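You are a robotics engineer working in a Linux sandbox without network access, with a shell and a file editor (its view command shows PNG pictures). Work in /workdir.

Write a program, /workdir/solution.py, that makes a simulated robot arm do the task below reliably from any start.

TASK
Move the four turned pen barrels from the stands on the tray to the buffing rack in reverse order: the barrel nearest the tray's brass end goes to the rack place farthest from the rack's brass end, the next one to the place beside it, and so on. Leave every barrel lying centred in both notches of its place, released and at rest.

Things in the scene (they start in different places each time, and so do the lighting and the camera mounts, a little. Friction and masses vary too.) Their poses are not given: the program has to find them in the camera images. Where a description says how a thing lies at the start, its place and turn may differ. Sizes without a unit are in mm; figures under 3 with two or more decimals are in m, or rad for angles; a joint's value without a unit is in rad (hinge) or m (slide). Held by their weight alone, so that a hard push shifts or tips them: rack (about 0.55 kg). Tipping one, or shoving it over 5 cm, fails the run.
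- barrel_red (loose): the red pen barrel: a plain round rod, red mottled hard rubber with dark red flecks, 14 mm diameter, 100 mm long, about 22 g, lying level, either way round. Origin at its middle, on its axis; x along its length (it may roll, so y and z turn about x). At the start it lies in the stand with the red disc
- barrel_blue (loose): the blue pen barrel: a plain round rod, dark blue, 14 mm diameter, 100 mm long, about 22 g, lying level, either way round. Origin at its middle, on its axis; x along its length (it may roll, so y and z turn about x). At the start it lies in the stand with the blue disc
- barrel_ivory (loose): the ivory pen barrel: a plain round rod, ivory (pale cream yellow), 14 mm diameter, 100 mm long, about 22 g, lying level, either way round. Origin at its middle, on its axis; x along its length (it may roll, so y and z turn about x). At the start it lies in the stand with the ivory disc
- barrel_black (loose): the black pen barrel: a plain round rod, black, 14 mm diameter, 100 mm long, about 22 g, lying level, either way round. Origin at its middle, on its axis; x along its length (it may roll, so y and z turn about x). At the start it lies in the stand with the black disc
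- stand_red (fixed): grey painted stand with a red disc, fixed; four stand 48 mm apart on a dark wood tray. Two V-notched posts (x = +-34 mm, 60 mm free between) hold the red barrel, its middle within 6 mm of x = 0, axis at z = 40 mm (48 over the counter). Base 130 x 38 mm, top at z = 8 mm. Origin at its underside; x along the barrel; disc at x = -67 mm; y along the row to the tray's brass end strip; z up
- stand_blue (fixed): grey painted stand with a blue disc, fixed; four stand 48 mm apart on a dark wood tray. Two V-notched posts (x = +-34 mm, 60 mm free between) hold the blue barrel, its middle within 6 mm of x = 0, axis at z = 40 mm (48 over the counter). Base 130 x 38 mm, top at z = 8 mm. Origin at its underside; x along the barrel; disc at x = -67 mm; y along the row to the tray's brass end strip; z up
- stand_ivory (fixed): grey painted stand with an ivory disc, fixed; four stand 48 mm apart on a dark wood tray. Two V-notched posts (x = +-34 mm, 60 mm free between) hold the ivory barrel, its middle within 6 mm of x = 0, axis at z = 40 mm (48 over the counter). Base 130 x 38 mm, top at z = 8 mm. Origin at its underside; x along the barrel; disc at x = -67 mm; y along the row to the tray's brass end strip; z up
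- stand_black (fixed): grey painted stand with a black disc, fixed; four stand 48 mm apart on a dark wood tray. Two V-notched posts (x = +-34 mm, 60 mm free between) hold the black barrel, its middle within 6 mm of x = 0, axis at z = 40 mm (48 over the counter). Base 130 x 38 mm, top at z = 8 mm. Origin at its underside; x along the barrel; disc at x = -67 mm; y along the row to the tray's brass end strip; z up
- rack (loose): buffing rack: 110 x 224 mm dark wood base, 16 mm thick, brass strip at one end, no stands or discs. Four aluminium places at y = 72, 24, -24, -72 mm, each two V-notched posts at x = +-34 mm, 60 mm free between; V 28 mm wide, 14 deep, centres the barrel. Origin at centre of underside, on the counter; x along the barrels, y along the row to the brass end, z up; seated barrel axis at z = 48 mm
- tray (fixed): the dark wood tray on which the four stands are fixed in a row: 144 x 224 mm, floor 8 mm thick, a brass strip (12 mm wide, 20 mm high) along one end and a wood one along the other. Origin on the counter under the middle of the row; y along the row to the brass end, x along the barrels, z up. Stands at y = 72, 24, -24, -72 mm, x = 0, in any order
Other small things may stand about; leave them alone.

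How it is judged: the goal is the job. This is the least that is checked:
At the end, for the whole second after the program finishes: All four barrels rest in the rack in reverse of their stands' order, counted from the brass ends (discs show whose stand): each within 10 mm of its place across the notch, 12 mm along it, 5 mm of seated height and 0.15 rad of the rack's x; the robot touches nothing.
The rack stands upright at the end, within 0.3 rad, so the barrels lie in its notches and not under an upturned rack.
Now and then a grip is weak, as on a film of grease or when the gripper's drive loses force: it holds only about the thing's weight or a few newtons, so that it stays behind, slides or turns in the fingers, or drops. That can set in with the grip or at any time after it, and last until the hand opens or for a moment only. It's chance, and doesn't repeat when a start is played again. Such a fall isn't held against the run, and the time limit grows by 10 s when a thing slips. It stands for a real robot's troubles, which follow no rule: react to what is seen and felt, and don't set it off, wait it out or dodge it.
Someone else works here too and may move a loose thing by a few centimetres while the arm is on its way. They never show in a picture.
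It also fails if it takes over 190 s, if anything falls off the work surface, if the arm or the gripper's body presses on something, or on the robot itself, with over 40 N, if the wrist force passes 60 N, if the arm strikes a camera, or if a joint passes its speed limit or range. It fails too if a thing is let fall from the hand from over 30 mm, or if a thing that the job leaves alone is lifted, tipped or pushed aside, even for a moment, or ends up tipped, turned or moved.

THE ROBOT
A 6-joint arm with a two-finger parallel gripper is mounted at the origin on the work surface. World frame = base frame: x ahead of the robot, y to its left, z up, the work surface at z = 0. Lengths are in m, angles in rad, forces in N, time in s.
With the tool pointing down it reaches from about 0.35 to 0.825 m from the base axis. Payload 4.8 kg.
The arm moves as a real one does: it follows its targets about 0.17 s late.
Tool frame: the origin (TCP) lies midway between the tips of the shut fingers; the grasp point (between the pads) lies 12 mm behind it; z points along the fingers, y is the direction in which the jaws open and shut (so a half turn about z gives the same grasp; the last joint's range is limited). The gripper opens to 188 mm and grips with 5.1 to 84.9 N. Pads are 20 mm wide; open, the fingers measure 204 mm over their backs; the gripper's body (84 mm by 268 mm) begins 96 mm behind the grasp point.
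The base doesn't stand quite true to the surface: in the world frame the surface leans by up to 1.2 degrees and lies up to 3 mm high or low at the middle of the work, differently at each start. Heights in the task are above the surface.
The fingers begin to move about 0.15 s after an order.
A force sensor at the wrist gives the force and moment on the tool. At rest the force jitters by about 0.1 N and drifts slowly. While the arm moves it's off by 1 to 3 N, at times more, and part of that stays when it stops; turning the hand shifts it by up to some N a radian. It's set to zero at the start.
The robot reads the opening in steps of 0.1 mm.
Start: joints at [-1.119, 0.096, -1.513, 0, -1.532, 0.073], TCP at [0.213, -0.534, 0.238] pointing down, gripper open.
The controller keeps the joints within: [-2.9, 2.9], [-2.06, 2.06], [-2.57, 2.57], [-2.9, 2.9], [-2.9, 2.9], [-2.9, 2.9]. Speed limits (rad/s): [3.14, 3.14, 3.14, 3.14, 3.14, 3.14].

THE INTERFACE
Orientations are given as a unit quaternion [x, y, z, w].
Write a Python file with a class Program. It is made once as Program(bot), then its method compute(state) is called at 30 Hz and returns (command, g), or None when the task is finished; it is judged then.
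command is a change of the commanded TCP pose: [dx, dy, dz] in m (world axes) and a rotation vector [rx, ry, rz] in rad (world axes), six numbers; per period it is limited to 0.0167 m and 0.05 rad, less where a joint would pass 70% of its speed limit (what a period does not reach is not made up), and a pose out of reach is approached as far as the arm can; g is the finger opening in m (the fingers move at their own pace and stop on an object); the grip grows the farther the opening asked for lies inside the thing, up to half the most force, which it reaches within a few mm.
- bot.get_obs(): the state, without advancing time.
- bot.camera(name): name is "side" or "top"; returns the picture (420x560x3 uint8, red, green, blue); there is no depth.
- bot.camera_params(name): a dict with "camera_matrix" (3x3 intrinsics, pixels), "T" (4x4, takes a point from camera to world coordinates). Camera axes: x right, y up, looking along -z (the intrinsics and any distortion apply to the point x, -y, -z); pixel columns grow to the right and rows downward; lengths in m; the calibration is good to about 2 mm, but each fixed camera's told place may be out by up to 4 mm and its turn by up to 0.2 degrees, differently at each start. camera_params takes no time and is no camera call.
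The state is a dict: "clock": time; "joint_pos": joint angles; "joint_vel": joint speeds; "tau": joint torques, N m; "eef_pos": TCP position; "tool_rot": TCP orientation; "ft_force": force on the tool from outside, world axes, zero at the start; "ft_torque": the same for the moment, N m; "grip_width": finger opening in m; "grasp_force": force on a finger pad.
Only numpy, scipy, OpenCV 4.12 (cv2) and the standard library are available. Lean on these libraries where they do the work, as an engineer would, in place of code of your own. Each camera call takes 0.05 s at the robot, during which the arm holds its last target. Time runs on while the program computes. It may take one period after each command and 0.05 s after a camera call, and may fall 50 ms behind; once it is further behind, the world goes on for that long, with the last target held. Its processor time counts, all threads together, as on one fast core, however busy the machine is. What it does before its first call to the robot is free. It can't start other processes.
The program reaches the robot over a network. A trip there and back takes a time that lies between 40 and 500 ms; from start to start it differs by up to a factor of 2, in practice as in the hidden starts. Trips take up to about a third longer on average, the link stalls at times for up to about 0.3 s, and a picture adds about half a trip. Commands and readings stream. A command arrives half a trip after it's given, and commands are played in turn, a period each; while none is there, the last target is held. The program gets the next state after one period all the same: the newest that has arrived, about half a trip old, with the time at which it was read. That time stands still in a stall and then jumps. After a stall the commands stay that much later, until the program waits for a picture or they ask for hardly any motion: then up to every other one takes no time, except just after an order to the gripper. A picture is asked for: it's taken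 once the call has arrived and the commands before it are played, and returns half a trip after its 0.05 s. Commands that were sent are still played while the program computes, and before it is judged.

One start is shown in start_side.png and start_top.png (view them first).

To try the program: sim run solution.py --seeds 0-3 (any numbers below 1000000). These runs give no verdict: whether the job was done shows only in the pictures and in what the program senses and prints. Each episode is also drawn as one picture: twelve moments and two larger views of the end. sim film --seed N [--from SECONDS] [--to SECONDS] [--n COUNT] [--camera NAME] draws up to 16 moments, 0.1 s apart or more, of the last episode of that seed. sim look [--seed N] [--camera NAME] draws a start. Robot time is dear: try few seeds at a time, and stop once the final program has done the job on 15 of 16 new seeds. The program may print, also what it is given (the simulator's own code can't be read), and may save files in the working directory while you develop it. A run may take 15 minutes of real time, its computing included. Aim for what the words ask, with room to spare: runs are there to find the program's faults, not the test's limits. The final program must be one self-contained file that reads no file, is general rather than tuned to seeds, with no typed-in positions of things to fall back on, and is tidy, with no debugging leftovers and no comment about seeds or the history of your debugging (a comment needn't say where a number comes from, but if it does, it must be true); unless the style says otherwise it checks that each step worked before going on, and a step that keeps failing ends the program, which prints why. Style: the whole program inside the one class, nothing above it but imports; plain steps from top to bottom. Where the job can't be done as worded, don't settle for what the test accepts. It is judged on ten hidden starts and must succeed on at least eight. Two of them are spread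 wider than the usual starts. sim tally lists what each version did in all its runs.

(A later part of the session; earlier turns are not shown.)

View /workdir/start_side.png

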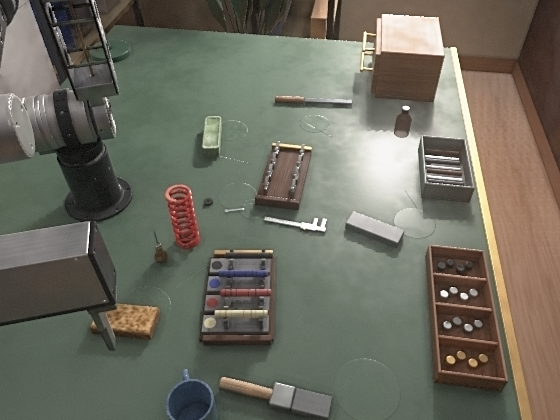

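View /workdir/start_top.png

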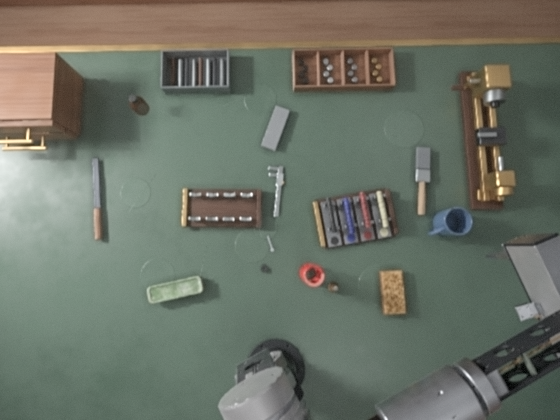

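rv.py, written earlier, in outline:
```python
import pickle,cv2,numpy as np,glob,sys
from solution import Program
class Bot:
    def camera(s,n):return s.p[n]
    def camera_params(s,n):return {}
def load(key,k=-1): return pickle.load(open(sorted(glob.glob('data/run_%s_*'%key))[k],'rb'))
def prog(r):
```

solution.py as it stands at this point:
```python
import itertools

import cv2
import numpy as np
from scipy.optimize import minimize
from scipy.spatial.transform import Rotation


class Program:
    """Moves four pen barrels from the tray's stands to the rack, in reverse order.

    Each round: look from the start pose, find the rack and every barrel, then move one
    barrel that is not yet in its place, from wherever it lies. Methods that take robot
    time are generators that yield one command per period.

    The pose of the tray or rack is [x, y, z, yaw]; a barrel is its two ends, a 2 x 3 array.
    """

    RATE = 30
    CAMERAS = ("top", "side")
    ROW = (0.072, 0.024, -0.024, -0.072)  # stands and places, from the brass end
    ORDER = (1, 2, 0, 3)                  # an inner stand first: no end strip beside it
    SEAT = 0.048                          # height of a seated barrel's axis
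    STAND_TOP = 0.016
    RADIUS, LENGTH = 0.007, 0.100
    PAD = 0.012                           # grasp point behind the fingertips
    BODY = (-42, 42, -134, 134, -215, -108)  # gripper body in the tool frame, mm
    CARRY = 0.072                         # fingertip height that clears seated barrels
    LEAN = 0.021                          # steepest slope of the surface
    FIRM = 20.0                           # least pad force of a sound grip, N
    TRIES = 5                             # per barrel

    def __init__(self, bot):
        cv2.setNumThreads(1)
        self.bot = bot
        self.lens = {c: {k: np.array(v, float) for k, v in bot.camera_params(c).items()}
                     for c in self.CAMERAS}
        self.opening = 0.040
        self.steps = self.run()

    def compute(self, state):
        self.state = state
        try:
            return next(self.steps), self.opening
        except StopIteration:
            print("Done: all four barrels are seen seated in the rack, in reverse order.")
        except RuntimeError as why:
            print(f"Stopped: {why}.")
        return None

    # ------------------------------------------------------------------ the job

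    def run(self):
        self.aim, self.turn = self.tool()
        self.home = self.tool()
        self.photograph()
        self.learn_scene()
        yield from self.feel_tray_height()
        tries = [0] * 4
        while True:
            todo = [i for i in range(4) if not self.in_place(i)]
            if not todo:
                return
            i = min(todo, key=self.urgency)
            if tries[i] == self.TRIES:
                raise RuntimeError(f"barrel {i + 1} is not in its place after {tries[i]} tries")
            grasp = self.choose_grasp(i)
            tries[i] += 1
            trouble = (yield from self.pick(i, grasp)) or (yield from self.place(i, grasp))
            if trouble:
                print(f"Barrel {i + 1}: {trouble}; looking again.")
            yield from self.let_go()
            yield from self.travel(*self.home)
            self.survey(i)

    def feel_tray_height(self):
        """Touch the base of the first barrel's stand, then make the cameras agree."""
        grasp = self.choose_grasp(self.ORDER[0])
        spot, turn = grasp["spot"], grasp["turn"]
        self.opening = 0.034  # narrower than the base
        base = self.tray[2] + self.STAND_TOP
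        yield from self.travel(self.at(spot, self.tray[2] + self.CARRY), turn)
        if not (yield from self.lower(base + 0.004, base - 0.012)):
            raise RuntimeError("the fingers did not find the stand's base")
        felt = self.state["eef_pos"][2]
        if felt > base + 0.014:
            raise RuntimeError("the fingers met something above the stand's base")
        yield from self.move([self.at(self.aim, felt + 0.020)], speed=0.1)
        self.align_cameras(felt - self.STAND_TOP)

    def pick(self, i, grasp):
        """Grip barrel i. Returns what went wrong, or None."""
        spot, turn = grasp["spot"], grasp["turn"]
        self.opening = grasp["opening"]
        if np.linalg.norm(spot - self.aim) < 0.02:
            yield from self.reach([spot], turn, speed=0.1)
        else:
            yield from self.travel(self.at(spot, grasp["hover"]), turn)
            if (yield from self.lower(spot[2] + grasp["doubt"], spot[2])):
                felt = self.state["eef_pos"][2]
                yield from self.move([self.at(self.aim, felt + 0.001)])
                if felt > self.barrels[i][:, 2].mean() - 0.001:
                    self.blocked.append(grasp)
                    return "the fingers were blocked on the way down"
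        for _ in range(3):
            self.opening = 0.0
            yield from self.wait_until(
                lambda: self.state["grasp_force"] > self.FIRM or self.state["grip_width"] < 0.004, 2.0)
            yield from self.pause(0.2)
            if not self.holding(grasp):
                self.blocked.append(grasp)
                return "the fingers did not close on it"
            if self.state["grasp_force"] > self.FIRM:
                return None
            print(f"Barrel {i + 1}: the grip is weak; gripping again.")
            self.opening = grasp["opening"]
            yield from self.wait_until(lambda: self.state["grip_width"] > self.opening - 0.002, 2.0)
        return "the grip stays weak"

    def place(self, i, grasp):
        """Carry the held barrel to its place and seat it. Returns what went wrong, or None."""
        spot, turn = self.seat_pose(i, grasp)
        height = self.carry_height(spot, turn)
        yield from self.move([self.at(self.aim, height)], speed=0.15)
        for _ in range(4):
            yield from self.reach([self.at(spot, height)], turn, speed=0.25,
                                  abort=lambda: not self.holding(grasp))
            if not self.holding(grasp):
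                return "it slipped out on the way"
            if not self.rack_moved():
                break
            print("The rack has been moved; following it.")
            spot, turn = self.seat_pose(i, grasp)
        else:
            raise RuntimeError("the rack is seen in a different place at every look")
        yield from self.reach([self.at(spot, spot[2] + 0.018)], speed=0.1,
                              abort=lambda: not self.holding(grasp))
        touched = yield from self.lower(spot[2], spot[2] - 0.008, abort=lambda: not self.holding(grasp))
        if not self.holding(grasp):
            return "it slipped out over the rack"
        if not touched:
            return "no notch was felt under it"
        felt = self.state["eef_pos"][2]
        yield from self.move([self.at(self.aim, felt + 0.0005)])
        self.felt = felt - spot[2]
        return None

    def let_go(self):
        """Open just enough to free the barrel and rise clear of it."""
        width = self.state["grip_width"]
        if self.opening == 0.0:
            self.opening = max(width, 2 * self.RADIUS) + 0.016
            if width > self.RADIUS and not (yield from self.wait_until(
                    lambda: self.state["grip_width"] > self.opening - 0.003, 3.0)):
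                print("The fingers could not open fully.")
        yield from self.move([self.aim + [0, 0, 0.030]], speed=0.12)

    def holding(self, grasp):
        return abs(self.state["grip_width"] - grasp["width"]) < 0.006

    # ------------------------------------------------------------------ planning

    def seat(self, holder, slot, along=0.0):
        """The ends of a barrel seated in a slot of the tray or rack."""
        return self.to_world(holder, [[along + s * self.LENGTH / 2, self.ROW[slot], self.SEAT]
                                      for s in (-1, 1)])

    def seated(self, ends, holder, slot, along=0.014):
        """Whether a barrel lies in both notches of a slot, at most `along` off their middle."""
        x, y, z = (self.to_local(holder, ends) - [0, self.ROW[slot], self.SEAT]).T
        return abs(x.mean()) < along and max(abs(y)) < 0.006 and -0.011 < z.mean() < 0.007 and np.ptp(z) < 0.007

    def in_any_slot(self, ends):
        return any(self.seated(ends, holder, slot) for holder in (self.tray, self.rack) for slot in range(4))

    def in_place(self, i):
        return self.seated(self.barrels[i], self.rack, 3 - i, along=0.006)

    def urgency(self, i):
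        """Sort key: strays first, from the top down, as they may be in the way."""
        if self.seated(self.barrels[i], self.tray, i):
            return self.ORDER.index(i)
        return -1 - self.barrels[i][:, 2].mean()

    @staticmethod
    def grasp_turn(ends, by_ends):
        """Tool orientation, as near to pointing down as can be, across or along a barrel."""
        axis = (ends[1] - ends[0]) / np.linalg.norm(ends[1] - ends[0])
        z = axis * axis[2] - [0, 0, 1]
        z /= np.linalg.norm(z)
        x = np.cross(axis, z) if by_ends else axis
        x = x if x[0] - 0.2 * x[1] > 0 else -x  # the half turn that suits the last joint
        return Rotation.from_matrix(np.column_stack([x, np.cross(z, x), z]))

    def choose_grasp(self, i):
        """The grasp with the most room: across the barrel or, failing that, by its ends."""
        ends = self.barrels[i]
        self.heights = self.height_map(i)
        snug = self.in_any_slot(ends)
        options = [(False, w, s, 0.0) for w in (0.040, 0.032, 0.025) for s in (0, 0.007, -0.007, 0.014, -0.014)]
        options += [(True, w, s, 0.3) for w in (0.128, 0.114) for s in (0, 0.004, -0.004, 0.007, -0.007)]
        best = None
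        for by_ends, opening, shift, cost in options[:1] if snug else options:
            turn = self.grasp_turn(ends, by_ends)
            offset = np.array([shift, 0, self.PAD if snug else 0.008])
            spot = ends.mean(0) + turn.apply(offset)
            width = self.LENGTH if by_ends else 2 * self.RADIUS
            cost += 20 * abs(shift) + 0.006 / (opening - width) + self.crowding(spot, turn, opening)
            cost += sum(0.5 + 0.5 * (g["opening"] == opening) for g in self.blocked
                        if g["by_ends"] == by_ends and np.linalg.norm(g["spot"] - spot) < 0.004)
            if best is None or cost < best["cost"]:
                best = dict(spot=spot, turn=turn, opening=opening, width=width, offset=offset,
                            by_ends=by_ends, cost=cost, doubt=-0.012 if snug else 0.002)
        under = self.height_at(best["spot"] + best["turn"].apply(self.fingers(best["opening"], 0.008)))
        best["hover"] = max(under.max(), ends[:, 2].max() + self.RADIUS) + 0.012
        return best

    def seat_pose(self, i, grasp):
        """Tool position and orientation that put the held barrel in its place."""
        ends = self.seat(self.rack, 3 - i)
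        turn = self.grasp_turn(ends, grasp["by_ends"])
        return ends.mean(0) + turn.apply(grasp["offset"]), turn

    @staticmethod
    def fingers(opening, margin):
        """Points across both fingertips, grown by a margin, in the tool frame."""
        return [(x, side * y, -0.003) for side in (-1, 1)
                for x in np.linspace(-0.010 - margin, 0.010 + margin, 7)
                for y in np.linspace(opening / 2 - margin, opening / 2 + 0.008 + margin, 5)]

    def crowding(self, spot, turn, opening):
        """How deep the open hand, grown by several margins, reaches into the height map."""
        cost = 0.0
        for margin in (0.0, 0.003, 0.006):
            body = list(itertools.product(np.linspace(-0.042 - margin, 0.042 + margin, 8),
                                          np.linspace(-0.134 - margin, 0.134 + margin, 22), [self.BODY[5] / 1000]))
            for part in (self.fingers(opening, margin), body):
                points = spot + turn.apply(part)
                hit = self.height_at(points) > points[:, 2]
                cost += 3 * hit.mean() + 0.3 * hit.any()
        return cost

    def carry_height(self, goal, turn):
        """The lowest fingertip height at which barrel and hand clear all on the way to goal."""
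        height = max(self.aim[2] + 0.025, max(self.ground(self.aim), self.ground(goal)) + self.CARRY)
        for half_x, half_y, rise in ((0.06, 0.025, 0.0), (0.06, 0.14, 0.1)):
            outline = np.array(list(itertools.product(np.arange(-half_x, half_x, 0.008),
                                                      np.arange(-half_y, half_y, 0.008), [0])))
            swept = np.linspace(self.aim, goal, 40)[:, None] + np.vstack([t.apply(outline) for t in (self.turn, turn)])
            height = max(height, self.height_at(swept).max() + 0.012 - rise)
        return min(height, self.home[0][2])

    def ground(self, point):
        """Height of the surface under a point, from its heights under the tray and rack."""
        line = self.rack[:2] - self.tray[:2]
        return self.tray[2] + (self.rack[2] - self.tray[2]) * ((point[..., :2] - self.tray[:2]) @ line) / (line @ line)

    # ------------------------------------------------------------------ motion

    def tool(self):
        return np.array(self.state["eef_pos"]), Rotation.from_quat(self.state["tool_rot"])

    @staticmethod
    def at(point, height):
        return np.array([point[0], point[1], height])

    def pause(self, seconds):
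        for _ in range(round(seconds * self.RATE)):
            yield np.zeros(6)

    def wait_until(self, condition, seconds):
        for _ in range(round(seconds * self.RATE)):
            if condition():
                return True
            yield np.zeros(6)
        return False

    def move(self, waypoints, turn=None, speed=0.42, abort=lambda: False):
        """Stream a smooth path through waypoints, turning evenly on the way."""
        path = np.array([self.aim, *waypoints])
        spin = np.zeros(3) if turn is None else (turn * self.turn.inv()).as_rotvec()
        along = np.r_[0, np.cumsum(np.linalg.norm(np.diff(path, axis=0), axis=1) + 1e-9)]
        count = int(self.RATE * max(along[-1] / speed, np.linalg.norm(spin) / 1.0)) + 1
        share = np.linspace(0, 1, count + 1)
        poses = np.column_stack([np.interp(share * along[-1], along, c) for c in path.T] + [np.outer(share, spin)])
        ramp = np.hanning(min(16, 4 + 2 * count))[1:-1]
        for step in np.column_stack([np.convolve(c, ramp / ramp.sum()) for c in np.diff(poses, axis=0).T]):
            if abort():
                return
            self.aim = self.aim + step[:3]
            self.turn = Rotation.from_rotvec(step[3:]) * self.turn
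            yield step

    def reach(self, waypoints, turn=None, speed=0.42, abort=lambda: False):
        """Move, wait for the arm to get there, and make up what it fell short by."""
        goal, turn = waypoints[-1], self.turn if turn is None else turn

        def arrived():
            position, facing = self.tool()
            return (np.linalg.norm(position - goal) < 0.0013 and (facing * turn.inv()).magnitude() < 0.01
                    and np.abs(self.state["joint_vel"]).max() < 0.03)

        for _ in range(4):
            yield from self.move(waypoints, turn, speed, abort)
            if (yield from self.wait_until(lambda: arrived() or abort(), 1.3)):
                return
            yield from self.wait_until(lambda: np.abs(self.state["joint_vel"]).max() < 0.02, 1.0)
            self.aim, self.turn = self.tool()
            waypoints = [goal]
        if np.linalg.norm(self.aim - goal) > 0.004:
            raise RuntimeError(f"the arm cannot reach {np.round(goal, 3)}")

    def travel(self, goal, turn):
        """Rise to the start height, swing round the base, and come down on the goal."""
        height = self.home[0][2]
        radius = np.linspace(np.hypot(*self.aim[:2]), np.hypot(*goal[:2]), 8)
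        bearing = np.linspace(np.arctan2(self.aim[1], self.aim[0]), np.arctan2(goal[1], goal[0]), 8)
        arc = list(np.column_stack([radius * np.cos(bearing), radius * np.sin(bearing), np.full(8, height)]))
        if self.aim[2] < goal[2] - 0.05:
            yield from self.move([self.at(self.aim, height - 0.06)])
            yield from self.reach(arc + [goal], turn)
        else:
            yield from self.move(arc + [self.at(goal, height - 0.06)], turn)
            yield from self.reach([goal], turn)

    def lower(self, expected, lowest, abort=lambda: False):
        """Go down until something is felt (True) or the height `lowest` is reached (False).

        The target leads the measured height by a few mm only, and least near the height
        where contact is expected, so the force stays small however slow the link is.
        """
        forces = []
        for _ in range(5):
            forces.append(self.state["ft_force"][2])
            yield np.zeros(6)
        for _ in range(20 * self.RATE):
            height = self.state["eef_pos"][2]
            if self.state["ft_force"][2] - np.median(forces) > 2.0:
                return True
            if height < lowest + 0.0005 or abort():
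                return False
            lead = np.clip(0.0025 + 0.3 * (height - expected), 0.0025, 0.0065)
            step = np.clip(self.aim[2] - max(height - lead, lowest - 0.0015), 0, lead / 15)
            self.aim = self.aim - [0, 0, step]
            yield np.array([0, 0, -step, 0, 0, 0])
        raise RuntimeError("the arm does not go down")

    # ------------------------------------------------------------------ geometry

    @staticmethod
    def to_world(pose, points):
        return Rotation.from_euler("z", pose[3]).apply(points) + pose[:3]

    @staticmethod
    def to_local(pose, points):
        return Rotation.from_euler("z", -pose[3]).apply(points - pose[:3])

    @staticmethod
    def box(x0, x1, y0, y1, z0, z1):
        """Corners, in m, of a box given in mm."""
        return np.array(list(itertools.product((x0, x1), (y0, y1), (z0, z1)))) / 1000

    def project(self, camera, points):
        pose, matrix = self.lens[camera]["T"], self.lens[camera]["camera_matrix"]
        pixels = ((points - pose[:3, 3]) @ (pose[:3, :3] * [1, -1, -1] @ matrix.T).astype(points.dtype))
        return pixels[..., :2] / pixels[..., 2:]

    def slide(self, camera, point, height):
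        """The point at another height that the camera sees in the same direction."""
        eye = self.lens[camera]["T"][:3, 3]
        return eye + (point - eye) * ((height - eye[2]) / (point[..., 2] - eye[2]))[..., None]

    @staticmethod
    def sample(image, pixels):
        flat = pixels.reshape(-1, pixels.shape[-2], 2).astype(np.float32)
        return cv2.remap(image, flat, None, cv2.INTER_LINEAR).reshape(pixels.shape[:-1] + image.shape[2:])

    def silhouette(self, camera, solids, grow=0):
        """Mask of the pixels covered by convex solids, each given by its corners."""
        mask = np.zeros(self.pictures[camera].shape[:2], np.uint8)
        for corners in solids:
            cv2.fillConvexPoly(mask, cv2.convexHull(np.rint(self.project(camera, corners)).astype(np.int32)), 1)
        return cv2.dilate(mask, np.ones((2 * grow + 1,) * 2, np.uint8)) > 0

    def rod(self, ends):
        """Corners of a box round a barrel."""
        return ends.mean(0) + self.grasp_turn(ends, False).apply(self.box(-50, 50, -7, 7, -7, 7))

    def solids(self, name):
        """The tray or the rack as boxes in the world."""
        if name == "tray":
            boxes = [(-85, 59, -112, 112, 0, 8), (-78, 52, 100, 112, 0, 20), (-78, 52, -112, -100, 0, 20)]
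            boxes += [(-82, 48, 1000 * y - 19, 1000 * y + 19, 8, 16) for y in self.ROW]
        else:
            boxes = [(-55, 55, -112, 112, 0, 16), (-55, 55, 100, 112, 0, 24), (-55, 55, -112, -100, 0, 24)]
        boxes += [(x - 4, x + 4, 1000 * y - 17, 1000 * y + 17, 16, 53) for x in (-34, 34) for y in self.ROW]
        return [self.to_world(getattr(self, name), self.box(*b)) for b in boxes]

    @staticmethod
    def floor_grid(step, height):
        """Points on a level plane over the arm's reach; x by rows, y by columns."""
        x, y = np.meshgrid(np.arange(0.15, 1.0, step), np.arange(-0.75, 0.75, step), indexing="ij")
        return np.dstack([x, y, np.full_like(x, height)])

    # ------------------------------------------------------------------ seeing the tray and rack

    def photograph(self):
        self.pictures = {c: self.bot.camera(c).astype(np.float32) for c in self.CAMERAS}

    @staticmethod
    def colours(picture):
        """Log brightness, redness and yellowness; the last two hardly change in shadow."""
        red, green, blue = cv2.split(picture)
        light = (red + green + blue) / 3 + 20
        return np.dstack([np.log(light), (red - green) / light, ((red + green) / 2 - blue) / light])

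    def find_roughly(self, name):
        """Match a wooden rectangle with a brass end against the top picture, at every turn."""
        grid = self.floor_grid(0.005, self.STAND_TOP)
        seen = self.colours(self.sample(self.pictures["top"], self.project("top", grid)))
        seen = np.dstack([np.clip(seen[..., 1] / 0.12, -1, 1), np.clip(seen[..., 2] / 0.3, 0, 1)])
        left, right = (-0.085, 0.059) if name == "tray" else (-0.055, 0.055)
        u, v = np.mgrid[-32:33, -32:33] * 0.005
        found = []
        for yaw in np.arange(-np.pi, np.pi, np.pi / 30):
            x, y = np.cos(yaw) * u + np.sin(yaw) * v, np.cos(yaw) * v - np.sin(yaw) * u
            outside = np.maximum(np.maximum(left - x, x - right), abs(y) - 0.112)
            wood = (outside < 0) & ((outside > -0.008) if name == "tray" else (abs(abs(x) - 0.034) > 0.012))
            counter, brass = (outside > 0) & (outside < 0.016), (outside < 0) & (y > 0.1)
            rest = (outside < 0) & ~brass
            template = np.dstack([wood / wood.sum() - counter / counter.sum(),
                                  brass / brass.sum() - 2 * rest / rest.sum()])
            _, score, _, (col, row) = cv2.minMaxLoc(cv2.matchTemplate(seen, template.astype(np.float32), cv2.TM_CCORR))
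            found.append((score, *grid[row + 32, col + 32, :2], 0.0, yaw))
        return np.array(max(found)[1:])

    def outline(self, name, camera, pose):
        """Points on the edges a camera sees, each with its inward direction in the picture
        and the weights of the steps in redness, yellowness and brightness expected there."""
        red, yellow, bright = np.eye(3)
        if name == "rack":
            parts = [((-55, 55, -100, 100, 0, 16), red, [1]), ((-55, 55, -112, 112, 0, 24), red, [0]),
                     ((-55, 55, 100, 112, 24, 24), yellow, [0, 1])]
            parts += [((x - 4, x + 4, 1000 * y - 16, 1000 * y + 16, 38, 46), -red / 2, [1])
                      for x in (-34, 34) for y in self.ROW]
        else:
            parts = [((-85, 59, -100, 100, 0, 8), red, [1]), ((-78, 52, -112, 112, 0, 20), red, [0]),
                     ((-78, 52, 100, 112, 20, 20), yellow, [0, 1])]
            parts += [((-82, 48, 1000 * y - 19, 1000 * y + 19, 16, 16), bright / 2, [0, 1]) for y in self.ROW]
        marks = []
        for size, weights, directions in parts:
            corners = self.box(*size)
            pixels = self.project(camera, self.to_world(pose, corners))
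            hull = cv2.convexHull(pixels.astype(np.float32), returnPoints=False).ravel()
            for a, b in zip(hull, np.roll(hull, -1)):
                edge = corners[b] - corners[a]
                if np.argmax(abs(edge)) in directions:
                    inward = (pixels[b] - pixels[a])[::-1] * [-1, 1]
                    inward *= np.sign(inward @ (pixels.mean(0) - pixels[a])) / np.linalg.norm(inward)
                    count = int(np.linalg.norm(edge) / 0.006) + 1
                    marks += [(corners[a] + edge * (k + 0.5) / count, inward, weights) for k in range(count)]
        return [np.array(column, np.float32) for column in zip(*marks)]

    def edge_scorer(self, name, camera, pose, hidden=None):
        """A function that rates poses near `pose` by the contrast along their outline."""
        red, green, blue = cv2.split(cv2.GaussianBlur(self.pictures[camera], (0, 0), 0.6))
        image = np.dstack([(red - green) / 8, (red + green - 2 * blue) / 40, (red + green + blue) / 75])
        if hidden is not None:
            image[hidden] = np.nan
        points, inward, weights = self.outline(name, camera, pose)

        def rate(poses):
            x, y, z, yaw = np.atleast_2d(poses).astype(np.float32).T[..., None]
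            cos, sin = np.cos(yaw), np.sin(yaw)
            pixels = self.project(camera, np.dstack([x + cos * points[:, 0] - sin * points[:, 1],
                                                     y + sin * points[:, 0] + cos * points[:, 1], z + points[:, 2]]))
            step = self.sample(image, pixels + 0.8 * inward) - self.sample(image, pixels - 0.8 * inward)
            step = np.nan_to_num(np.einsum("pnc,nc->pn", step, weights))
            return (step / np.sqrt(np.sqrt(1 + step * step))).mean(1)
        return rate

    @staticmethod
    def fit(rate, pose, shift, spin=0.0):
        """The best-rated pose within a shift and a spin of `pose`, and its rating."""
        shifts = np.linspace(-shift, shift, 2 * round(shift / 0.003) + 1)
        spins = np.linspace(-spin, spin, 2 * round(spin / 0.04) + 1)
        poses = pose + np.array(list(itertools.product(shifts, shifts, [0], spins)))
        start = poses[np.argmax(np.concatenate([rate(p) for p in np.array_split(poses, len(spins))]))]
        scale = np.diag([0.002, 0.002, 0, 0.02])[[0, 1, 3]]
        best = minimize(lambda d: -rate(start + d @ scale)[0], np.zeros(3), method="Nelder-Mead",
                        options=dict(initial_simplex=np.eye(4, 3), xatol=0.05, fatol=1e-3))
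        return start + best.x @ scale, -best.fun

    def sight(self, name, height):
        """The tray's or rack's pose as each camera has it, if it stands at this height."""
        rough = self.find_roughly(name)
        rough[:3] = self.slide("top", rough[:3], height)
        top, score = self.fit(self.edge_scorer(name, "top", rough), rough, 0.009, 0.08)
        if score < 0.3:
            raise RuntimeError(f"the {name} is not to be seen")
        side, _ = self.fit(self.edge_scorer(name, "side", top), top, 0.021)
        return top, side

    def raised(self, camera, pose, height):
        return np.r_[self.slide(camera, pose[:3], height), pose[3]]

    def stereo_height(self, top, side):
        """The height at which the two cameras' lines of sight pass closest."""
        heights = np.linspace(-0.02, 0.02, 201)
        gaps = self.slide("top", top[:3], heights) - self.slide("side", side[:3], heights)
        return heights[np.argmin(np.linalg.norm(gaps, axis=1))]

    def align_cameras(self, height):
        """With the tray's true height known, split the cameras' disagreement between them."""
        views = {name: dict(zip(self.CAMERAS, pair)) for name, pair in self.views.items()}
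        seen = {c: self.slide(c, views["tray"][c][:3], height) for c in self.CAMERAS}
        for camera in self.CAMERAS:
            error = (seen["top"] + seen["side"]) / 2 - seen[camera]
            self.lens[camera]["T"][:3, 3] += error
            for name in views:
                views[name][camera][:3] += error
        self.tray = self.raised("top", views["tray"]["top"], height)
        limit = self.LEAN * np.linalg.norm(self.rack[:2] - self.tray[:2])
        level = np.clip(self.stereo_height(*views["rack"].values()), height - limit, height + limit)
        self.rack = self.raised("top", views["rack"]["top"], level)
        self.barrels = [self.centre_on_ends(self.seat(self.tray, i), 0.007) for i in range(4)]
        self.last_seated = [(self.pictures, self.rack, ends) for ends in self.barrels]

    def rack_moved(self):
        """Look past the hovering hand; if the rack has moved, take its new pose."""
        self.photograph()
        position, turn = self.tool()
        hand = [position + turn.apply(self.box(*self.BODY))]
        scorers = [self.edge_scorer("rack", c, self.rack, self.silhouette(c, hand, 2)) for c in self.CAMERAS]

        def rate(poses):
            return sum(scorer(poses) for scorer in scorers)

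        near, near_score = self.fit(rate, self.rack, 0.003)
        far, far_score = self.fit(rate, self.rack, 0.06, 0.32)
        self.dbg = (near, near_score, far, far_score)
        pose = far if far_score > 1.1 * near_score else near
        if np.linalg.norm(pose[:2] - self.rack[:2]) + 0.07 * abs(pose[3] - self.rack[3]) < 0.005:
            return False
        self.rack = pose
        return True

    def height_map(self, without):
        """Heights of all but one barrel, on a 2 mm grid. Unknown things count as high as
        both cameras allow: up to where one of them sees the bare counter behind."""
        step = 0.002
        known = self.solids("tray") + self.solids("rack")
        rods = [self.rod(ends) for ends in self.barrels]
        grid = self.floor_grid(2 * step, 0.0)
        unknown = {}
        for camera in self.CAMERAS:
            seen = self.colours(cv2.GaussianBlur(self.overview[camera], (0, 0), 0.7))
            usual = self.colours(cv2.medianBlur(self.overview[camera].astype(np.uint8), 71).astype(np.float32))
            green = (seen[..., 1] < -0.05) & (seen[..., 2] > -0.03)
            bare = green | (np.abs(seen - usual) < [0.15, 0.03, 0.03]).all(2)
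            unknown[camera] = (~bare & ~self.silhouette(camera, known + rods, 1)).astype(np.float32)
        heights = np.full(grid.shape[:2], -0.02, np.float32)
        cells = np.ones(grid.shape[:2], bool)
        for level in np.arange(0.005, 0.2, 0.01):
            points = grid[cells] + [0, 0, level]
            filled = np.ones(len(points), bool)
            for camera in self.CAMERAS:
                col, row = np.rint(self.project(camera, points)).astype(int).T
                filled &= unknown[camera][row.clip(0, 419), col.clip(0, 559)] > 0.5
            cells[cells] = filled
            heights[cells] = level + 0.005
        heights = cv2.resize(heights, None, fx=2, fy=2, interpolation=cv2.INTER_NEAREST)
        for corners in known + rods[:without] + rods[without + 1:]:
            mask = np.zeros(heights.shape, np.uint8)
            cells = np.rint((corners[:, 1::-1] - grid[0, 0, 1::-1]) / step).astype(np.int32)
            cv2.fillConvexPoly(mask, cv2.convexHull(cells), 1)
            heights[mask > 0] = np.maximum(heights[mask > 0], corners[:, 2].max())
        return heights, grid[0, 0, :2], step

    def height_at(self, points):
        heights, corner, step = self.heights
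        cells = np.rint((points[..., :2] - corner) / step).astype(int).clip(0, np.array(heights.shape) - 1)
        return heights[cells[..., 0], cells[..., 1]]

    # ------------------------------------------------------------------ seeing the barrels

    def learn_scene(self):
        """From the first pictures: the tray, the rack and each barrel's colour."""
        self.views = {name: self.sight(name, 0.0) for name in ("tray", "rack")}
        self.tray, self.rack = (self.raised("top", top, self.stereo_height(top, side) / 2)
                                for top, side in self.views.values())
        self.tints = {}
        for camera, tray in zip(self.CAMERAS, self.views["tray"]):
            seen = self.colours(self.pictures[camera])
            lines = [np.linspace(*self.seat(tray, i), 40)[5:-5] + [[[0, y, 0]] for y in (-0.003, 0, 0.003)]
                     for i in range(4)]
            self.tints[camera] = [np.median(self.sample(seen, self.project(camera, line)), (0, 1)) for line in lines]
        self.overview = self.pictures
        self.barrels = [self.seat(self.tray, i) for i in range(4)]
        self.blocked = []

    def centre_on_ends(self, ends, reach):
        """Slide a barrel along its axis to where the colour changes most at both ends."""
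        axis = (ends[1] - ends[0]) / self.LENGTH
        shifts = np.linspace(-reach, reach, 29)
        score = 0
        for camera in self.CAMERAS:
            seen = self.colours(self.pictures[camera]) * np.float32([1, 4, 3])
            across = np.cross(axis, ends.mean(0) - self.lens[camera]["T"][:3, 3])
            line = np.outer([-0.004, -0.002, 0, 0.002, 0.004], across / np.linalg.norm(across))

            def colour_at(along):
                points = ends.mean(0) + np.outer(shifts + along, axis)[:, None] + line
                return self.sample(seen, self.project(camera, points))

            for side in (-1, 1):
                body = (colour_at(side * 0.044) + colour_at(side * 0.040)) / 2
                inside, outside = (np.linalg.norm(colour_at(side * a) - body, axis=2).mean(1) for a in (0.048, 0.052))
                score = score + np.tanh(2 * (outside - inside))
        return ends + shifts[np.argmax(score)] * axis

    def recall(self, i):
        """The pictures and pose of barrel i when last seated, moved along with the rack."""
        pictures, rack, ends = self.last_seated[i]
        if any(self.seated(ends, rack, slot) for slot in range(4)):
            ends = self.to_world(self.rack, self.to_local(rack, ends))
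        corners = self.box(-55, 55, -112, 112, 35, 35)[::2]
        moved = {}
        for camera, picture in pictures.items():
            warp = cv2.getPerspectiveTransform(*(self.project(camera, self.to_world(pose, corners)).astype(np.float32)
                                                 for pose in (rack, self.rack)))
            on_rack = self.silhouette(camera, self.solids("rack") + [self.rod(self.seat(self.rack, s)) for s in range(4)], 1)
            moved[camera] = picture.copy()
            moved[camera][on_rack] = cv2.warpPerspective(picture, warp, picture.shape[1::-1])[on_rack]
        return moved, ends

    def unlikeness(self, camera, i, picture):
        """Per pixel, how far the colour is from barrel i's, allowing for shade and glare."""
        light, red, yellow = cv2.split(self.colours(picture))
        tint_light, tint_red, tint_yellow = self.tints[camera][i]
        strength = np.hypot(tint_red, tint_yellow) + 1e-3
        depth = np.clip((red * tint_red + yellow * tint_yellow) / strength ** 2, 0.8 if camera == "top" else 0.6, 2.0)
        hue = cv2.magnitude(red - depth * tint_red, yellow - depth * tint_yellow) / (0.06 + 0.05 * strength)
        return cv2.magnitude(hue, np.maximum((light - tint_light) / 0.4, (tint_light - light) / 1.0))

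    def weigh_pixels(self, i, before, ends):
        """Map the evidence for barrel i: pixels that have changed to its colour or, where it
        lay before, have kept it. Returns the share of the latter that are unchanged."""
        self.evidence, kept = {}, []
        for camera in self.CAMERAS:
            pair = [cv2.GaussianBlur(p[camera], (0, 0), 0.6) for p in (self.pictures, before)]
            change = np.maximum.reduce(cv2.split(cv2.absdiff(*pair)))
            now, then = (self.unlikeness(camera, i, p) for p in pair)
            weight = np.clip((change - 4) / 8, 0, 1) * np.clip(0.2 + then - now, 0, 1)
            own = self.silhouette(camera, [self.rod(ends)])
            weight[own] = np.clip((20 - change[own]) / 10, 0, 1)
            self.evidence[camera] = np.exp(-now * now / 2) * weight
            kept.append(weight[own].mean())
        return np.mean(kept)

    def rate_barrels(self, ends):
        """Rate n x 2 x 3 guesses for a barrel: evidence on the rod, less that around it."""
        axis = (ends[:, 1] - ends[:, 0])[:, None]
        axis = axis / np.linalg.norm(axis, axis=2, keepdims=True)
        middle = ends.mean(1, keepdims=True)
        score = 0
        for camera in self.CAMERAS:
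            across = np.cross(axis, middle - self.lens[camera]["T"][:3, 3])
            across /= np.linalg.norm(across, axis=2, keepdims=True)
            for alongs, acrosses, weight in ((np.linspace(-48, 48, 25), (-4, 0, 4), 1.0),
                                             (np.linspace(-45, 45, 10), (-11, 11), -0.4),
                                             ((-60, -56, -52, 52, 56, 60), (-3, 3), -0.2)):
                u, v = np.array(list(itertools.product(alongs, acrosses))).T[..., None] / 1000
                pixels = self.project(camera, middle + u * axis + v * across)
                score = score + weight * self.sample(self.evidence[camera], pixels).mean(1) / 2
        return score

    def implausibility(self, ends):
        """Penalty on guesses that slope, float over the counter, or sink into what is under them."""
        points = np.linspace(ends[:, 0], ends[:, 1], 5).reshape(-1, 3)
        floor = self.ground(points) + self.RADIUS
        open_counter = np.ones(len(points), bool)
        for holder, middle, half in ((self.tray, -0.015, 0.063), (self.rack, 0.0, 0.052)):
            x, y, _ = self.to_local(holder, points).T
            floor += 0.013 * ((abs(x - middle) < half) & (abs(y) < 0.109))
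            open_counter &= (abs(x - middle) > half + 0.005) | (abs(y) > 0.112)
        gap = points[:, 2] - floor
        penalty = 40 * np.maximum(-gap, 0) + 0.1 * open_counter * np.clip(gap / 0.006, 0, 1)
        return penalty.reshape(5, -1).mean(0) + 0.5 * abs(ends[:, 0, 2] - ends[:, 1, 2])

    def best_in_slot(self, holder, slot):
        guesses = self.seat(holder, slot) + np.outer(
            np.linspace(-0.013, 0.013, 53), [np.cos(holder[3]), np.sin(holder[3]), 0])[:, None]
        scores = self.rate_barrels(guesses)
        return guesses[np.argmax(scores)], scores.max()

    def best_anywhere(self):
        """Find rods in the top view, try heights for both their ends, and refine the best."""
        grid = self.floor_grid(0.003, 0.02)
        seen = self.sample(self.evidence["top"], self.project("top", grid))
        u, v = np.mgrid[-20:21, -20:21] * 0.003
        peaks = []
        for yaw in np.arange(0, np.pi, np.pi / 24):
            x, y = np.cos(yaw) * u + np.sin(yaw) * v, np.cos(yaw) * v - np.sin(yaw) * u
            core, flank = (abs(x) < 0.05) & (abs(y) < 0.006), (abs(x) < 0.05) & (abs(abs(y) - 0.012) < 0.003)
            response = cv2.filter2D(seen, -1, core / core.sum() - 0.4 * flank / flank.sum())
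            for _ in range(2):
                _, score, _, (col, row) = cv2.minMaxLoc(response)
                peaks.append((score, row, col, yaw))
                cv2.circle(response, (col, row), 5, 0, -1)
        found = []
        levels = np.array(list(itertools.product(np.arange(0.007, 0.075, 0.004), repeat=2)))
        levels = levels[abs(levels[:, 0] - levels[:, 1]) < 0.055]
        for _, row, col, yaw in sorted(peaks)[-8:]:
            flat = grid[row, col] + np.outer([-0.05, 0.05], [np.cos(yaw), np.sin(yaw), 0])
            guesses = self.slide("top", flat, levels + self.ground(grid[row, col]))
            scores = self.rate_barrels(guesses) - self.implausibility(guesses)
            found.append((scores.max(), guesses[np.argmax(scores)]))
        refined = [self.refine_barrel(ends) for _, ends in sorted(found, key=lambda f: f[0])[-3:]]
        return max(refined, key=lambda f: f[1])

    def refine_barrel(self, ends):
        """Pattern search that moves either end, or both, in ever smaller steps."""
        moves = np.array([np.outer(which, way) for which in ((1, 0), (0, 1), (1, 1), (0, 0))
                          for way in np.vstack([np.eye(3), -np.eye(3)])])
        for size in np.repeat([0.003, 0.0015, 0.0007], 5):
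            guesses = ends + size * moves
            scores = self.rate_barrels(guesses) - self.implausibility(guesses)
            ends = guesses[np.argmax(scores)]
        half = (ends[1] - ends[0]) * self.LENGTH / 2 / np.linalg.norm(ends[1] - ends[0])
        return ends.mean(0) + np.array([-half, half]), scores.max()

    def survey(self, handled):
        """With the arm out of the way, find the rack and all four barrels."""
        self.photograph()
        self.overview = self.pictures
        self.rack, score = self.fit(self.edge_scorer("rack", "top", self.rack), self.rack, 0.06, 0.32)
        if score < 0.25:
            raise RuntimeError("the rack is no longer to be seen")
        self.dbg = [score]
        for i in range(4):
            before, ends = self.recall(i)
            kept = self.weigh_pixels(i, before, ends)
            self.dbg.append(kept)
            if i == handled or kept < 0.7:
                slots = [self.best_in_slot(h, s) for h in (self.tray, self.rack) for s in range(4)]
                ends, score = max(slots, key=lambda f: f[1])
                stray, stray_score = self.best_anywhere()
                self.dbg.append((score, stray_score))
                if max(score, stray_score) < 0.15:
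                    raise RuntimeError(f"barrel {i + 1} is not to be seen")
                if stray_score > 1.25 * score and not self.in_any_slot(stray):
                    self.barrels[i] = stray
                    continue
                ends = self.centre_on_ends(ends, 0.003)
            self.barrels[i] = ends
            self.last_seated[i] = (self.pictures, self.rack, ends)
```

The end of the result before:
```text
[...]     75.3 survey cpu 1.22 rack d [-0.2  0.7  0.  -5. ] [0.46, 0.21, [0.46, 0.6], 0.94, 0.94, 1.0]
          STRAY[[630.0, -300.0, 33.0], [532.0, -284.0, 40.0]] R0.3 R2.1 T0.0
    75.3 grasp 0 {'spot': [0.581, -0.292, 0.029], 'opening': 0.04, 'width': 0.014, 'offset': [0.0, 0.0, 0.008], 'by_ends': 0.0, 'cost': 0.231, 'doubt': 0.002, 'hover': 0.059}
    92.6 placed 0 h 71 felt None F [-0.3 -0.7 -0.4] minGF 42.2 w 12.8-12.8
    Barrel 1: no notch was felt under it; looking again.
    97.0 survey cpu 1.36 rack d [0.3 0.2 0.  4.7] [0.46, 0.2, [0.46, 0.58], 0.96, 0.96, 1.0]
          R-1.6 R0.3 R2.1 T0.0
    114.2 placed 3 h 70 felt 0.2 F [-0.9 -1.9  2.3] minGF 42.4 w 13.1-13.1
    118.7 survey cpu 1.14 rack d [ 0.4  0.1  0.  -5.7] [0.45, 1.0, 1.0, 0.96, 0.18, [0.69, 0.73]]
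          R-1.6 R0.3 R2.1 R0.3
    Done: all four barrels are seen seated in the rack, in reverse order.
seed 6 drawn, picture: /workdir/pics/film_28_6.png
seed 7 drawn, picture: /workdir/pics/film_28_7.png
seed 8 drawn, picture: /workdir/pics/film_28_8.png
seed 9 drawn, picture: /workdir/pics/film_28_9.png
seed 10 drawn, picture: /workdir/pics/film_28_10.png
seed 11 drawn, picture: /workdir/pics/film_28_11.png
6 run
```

```bash
cd /workdir; python3 - <<'E'
s=open('solution.py').read()
def R(a,b):
    global s
    assert s.count(a)==1,a
    s=s.replace(a,b)
# colour model: the top view's tints serve both cameras
R('''        self.tints = {}
        for camera, tray in zip(self.CAMERAS, self.views["tray"]):
            seen = self.colours(self.pictures[camera])
            lines = [np.linspace(*self.seat(tray, i), 40)[5:-5] + [[[0, y, 0]] for y in (-0.003, 0, 0.003)]
                     for i in range(4)]
            self.tints[camera] = [np.median(self.sample(seen, self.project(camera, line)), (0, 1)) for line in lines]
''','''        self.tints = {}
        for camera, tray in zip(self.CAMERAS, self.views["tray"]):
            seen = self.colours(self.pictures[camera])
            lines = [np.linspace(*self.seat(tray, i), 40)[5:-5] + [[[0, y, 0]] for y in (-0.003, 0, 0.003)]
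                     for i in range(4)]
            self.tints[camera] = [np.median(self.sample(seen, self.project(camera, line)), (0, 1)) for line in lines]
''')
a=s.index("    def unlikeness");b=s.index("    def weigh_pixels")
s=s[:a]+'''    def unlikeness(self, camera, i, picture):
        """Per pixel, how far the colour is from barrel i's, allowing for shade and glare.

        Hues are those of the top view, which glare spares, counted from the black barrel's.
        """
        black = np.argmin([np.hypot(*tint[1:]) for tint in self.tints["top"]])
        tint_red, tint_yellow = (self.tints["top"][i] - self.tints["top"][black])[1:]
        light, red, yellow = cv2.split(self.colours(picture))
        red, yellow = red - self.tints[camera][black][1], yellow - self.tints[camera][black][2]
        strength = np.hypot(tint_red, tint_yellow) + 1e-3
        depth = np.clip((red * tint_red + yellow * tint_yellow) / strength ** 2, 0.4, 2.0)
        hue = cv2.magnitude(red - depth * tint_red, yellow - depth * tint_yellow) / 0.06
        paleness = np.maximum(1 - depth, 0) * strength / 0.15
        light = light - self.tints[camera][i][0]
        return cv2.magnitude(hue + paleness, np.maximum(light / 0.4, -light))

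'''+s[b:]
R('''            open_counter &= (abs(x - middle) > half + 0.005) | (abs(y) > 0.112)
        gap = points[:, 2] - floor
        penalty = 40 * np.maximum(-gap, 0) + 0.1 * open_counter * np.clip(gap / 0.006, 0, 1)
        return penalty.reshape(5, -1).mean(0) + 0.5 * abs(ends[:, 0, 2] - ends[:, 1, 2])
''','''        sunk = np.maximum(floor - points[:, 2], 0).reshape(5, -1).mean(0)
        return 40 * sunk + 0.5 * abs(ends[:, 0, 2] - ends[:, 1, 2])
''')
R("        open_counter = np.ones(len(points), bool)\n","")
R("that slope, float over the counter, or sink into what is under them.","that slope, or that sink into the counter, the tray or the rack.")
R("        return max(refined, key=lambda f: f[1])\n",'''        ends, score = max(refined, key=lambda f: f[1])
        if (ends[:, 2] - self.ground(ends)).mean() < self.RADIUS + 0.009:
            ends = self.slide("top", ends, self.ground(ends) + self.RADIUS)
        return ends, score
''')
R('''                if stray_score > 1.25 * score and not self.in_any_slot(stray):
''','''                # Seen from above, only a seated barrel can run through both notches of a slot.
                level = self.slide("top", stray, self.ground(stray) + self.SEAT)
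                if stray_score > 1.25 * score and not self.in_any_slot(level):
''')
R("-0.011 < z.mean() < 0.007 and np.ptp(z) < 0.007","max(abs(z)) < 0.005")
R("0.07 * abs(pose[3] - self.rack[3]) < 0.005","0.07 * abs(pose[3] - self.rack[3]) < 0.008")
# seating by feel
a=s.index("        touched = yield from self.lower(spot[2], spot[2] - 0.008");b=s.index("    def let_go")
s=s[:a]+'''        across = self.to_world([0, 0, 0, self.rack[3]], [0, 1, 0])
        way = 0
        for _ in range(4):
            push = yield from self.lower(spot[2], spot[2] - 0.009, across, lambda: not self.holding(grasp))
            if not self.holding(grasp):
                return "it slipped out over the rack"
            if push is None:
                return "no notch was felt under it"
            self.felt = self.state["eef_pos"][2] - spot[2]
            self.pushes.append((round(1000 * self.felt, 1), round(push @ across, 1), round(push[2], 1)))
            rest = self.at(self.aim, self.state["eef_pos"][2] + 0.0005)
            if abs(push @ across) < 0.5 * push[2] or way * (push @ across) < 0:
                yield from self.move([rest])
                break
            # It has met one flank of the notches: give way, and aim there from now on.
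            way = np.sign(push @ across)
            yield from self.reach([rest + 0.002 * way * across])
            if grasp["snug"]:
                self.trim = np.clip(self.trim + 0.002 * way * across, -0.006, 0.006)
        return None

'''+s[b:]
a=s.index("    def lower(");b=s.index("            if height < lowest")
s=s[:a]+'''    def lower(self, expected, lowest, across=(0, 0, 0), abort=lambda: False):
        """Go down until a push is felt, upward or along `across`, and return that force;
        return None at the height `lowest`.

        The target leads the measured height by a few mm only, and least near the height
        where contact is expected, so the force stays small however slow the link is.
        """
        forces = []
        for _ in range(5):
            forces.append(self.state["ft_force"])
            yield np.zeros(6)
        unloaded = np.median(forces, axis=0)
        for _ in range(20 * self.RATE):
            height, push = self.state["eef_pos"][2], self.state["ft_force"] - unloaded
            if push[2] > 2.0 or abs(push @ across) > 1.3:
                return push
'''+s[b:]
R("abort():\n                return False\n            lead","abort():\n                return None\n            lead")
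R("if not (yield from self.lower(base + 0.004, base - 0.012)):","if (yield from self.lower(base + 0.004, base - 0.012)) is None:")
R('if (yield from self.lower(spot[2] + grasp["doubt"], spot[2])):','expected = spot[2] - 0.012 if grasp["snug"] else spot[2]\n            if (yield from self.lower(expected, spot[2])) is not None:')
R("doubt=-0.012 if snug else 0.002","snug=snug")
R("            spot = ends.mean(0) + turn.apply(offset)\n","            spot = ends.mean(0) + turn.apply(offset)\n")
R('''        spot, turn = grasp["spot"], grasp["turn"]
        self.opening = grasp["opening"]
        if np''','''        spot, turn = grasp["spot"] + self.trim, grasp["turn"]
        self.opening = grasp["opening"]
        if np''')
R('turn.apply(grasp["offset"]), turn','turn.apply(grasp["offset"]) + self.trim, turn')
R("        self.opening = 0.040\n        self.steps","        self.opening = 0.040\n        self.trim = np.zeros(3)  # from where the cameras see things to where they are felt\n        self.blocked = []        # grasps that did not work\n        self.steps")
R("        self.blocked = []\n\n","\n")
open('solution.py','w').write(s)
h=open('harness.txt').read()
h=h.replace("g['doubt']>0","not g['snug']").replace("s.felt=None;","s.felt=None; s.pushes=[];").replace("'felt',s.felt and round(s.felt*1000,1),'F',s.state['ft_force'].round(1)","np.array(s.pushes).tolist(),'trim %.1f'%(1000*s.trim[1])")
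open('harness.txt','w').write(h)
E
python3 replay.py | cut -c1-170; python3 replay.py 351809 283842 337030 322066 349904 295273| cut -c1-170
cat > hov.py <<'E'
from rv import *
rng=np.random.default_rng(0)
for f in sorted(glob.glob('data/run_*')):
    rec,_=pickle.load(open(f,'rb'));o=[]
    for n,r in enumerate(rec):
        if r[0]!='place' or n+1>=len(rec) or rec[n+1][0]=='place':continue
        p=prog(r);true=p.rack.copy();m=p.rack_moved();base=p.dbg;e=[]
        for k in range(3):
            a=rng.uniform(0,6.3);p.rack=true+[.03*np.cos(a),.03*np.sin(a),0,rng.uniform(-.15,.15)];p.rack_moved();d=p.rack-true;e.append(1000*(np.linalg.norm(d[:2])+.07*abs(d[3])))
        o.append('%s%.2f/%.2f e%.0f'%('M' if m else '',base[1],base[3],max(e)))
    print(f[9:15],*o,sep='  ')
E
python3 hov.py
```

```text
313144
  0 0 1.5s [0.51, 0.14, [0.64, 0.73], 0.97, 0.96, 1.0] R-4.1 T6.0 T3.0 T7.0
  1 1 1.5s [0.49, 0.97, 0.17, [0.75, 0.76], 0.89, 0.96] R-4.1 R-8.9 T3.0 T7.0
  2 1 1.2s [0.5, 0.98, 0.8, [0.68, 0.7], 1.0, 1.0] R-4.1 R-0.4 T3.0 T7.0
  3 2 1.1s [0.48, 0.98, 0.99, 0.19, [0.49, 0.51], 0.91] R-4.1 R-0.4 R-2.0 T7.0
  4 3 1.5s [0.47, 1.0, 0.96, 0.94, 0.28, [0.32, 0.36]] R-4.1 R-0.4 R-2.0 R-3.1
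317737
  0 3 1.6s [0.48, 1.0, 1.0, 1.0, 0.08, [0.64, 0.7]] T0.5 T0.5 T0.0 R0.1
  1 2 1.5s [0.47, 1.0, 1.0, 0.3, [0.5, 0.53], 1.0] T0.5 T0.5 R2.1 R0.1
  2 1 1.6s [0.45, 1.0, 0.07, [0.75, 0.76], 1.0, 1.0] T0.5 R-2.6 R2.1 R0.1
  3 0 1.6s [0.45, 0.08, [0.66, 0.68], 1.0, 1.0, 1.0] R0.1 R-2.6 R2.1 R0.1
303119
  0 0 1.4s [0.49, 0.29, [0.71, 0.76], 0.89, 0.93, 1.0] R-0.2 T-0.5 T4.0 T-3.0
  1 1 1.3s [0.48, 0.91, 0.16, [0.69, 0.75], 0.87, 0.96] R-0.2 R-0.4 T4.0 T-3.0
  2 2 1.0s [0.47, 0.99, 0.95, 0.34, [0.4, 0.41], 0.88] R-0.2 R-0.4 R-1.1 T-3.0
  3 3 1.4s [0.46, 1.0, 1.0, 0.94, 0.17, [0.62, 0.65]] R-0.2 R-0.4 R-1.1 R-0.8
296638
  0 1 1.1s [0.6, 1.0, 0.28, [0.16, 0.42], 0.76, 1.0] T1.5 STRAY[[321, 273, 1], [407, 325, 1]] T-1.5 T-3.5
  1 1 1.4s [0.57, 1.0, 0.28, [0.26, 0.26], 1.0, 1.0] T1.5 R-0.0 T-1.5 T-3.5
  2 2 1.2s [0.58, 0.74, 1.0, 0.14, [0.16, 0.7], 0.79] T1.5 R-0.0 STRAY[[365, -260, 17], [430, -203, 68]] T-3.5
  3 2 1.4s [0.58, 0.72, 1.0, 0.14, [0.21, 0.74], 1.0] T1.5 R-0.0 STRAY[[365, -256, 18], [441, -211, 64]] T-3.5
  4 2 1.2s [0.56, 0.88, 0.99, 0.11, [0.58, 0.59], 1.0] T1.5 R-0.0 STRAY[[490, 271, 42], [588, 252, 42]] T-3.5
  5 2 1.2s [0.56, 1.0, 0.69, [0.33, 0.34], 0.09, [0.45, 0.46], 1.0] T1.5 R-1.0 R-1.0 T-3.5
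312629
  0 1 1.0s [0.53, 1.0, 0.45, [0.29, 0.51], 0.83, 0.99] T-2.5 STRAY[[609, -25, 6], [510, -6, 7]] T1.0 T-2.5
  1 1 1.1s [0.52, 1.0, 0.45, [0.32, 0.43], 1.0, 1.0] T-2.5 R2.1 T1.0 T-2.5
  2 2 1.2s [0.53, 1.0, 1.0, 0.1, [0.48, 0.74], 0.8] T-2.5 R2.1 STRAY[[439, -191, 27], [530, -184, 67]] T-2.5
  3 2 1.5s [0.52, 1.0, 0.71, 0.08, [0.4, 0.43], 1.0] T-2.5 R2.1 R3.3 T-2.5
307060
  0 1 1.0s [0.53, 1.0, 0.33, [0.14, 0.47], 0.91, 1.0] T-5.0 STRAY[[587, 102, 10], [490, 128, 10]] T1.5 T-3.5
351809
  0 1 1.0s [0.45, 1.0, 0.27, [0.47, 0.48], 0.98, 1.0] T-0.0 R0.6 T4.5 T5.0
  1 2 1.2s [0.44, 1.0, 0.98, 0.12, [0.77, 0.78], 0.97] T-0.0 R0.6 R-0.9 T5.0
  2 0 1.2s [0.42, 0.08, [0.75, 0.77], 1.0, 1.0, 1.0] R-2.1 R0.6 R-0.9 T5.0
  3 3 1.1s [0.41, 1.0, 1.0, 0.98, 0.16, [0.74, 0.76]] R-2.1 R0.6 R-0.9 R-0.5
283842
  0 1 1.5s [0.55, 1.0, 0.38, [0.45, 0.45], 0.88, 1.0] T-0.5 R-0.1 T0.0 T2.0
  1 2 1.0s [0.52, 1.0, 0.85, 0.09, [0.44, 0.46], 0.93] T-0.5 R-0.1 R-2.0 T2.0
  2 0 1.2s [0.51, 0.11, [0.4, 0.41], 1.0, 1.0, 1.0] R-0.9 R-0.1 R-2.0 T2.0
  3 3 1.0s [0.49, 1.0, 0.97, 0.83, 0.09, [0.6, 0.61]] R-0.9 R-0.1 R-2.0 R-2.5
337030
  0 1 1.2s [0.52, 1.0, 0.14, [0.56, 0.57], 0.93, 0.93] T-1.0 R0.1 T-3.5 T5.0
  1 2 1.3s [0.5, 1.0, 0.92, 0.15, [0.76, 0.77], 0.89] T-1.0 R0.1 R0.2 T5.0
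  2 0 1.2s [0.48, 0.13, [0.72, 0.73], 0.97, 0.89, 1.0] R-2.4 R0.1 R0.2 T5.0
  3 3 1.1s [0.48, 0.96, 0.92, 0.79, 0.34, [0.23, 0.27]] R-2.4 R0.1 R0.2 R-1.4
322066
  0 1 1.1s [0.53, 1.0, 0.13, [0.69, 0.7], 0.85, 1.0] T4.0 R-2.9 T-4.0 T-0.5
  1 2 1.0s [0.52, 1.0, 0.94, 0.31, [0.31, 0.32], 0.89] T4.0 R-2.9 R1.9 T-0.5
  2 0 1.2s [0.51, 0.14, [0.63, 0.63], 0.98, 0.98, 1.0] R-5.4 R-2.9 R1.9 T-0.5
  3 3 1.0s [0.5, 1.0, 1.0, 0.92, 0.1, [0.48, 0.49]] R-5.4 R-2.9 R1.9 R-0.3
349904
  0 1 1.2s [0.54, 1.0, 0.21, [0.44, 0.47], 0.89, 0.99] T-1.5 R0.5 T-2.5 T-2.0
  1 2 1.3s [0.53, 1.0, 0.86, 0.22, [0.53, 0.59], 0.92] T-1.5 R0.5 R-1.1 T-2.0
  2 0 1.4s [0.51, 0.26, [0.42, 0.57], 0.91, 0.92, 1.0] R0.1 R0.5 R-1.1 T-2.0
  3 0 1.0s [0.5, 0.98, [0.65, 0.7], 0.99, 0.99, 1.0] R0.1 R0.5 R-1.1 T-2.0
  4 0 1.3s [0.5, 0.9, [0.59, 0.63], 0.97, 0.96, 1.0] R-1.1 R0.5 R-1.1 T-2.0
  5 0 1.3s [0.51, 0.89, [0.56, 0.64], 0.98, 0.96, 1.0] R0.9 R0.5 R-1.1 T-2.0
  6 0 1.3s [0.51, 0.92, [0.56, 0.61], 0.99, 0.98, 1.0] R-0.4 R0.5 R-1.1 T-2.0
295273
  0 1 1.2s [0.49, 1.0, 0.18, [0.61, 0.72], 0.93, 0.97] T5.5 R-0.1 T-1.5 T0.0
  1 2 1.0s [0.48, 1.0, 0.92, 0.17, [0.6, 0.62], 0.92] T5.5 R-0.1 R1.5 T0.0
  2 0 1.0s [0.46, 0.21, [0.46, 0.57], 0.94, 0.93, 1.0] R0.2 R-0.1 R1.5 T0.0
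  3 0 1.0s [0.46, 0.92, [0.56, 0.63], 0.96, 0.96, 1.0] R-1.6 R-0.1 R1.5 T0.0
  4 3 1.0s [0.45, 1.0, 1.0, 0.96, 0.18, [0.45, 0.46]] R-1.6 R-0.1 R1.5 R0.4
283842  0.50/0.50 e3  0.59/0.59 e1  0.41/0.41 e2  0.64/0.64 e1
295273  0.39/0.39 e5  0.43/0.43 e2  0.44/0.44 e1  0.44/0.44 e1  0.45/0.45 e2
296638  0.38/0.38 e3  0.47/0.47 e3
303119  0.50/0.50 e2  0.48/0.48 e3  0.46/0.46 e1  0.44/0.44 e2
307060
312629  0.32/0.32 e3  0.35/0.35 e6
313144  0.52/0.52 e1  0.50/0.50 e2  0.49/0.49 e2  0.41/0.41 e1  0.48/0.48 e1
317737  0.83/0.83 e1  0.64/0.64 e1  0.50/0.50 e2  0.44/0.44 e2
322066  0.42/0.42 e3  0.54/0.54 e3  0.32/0.32 e4  0.68/0.68 e3
337030  0.41/0.41 e1  0.46/0.46 e1  0.39/0.39 e1  0.52/0.52 e1
349904  0.36/0.36 e2  0.23/0.24 e4  0.41/0.41 e3  0.41/0.41 e2  0.42/0.42 e1  0.42/0.42 e2  0.41/0.41 e1
351809  0.43/0.43 e1  0.41/0.41 e1  0.46/0.46 e2  0.49/0.49 e3
```

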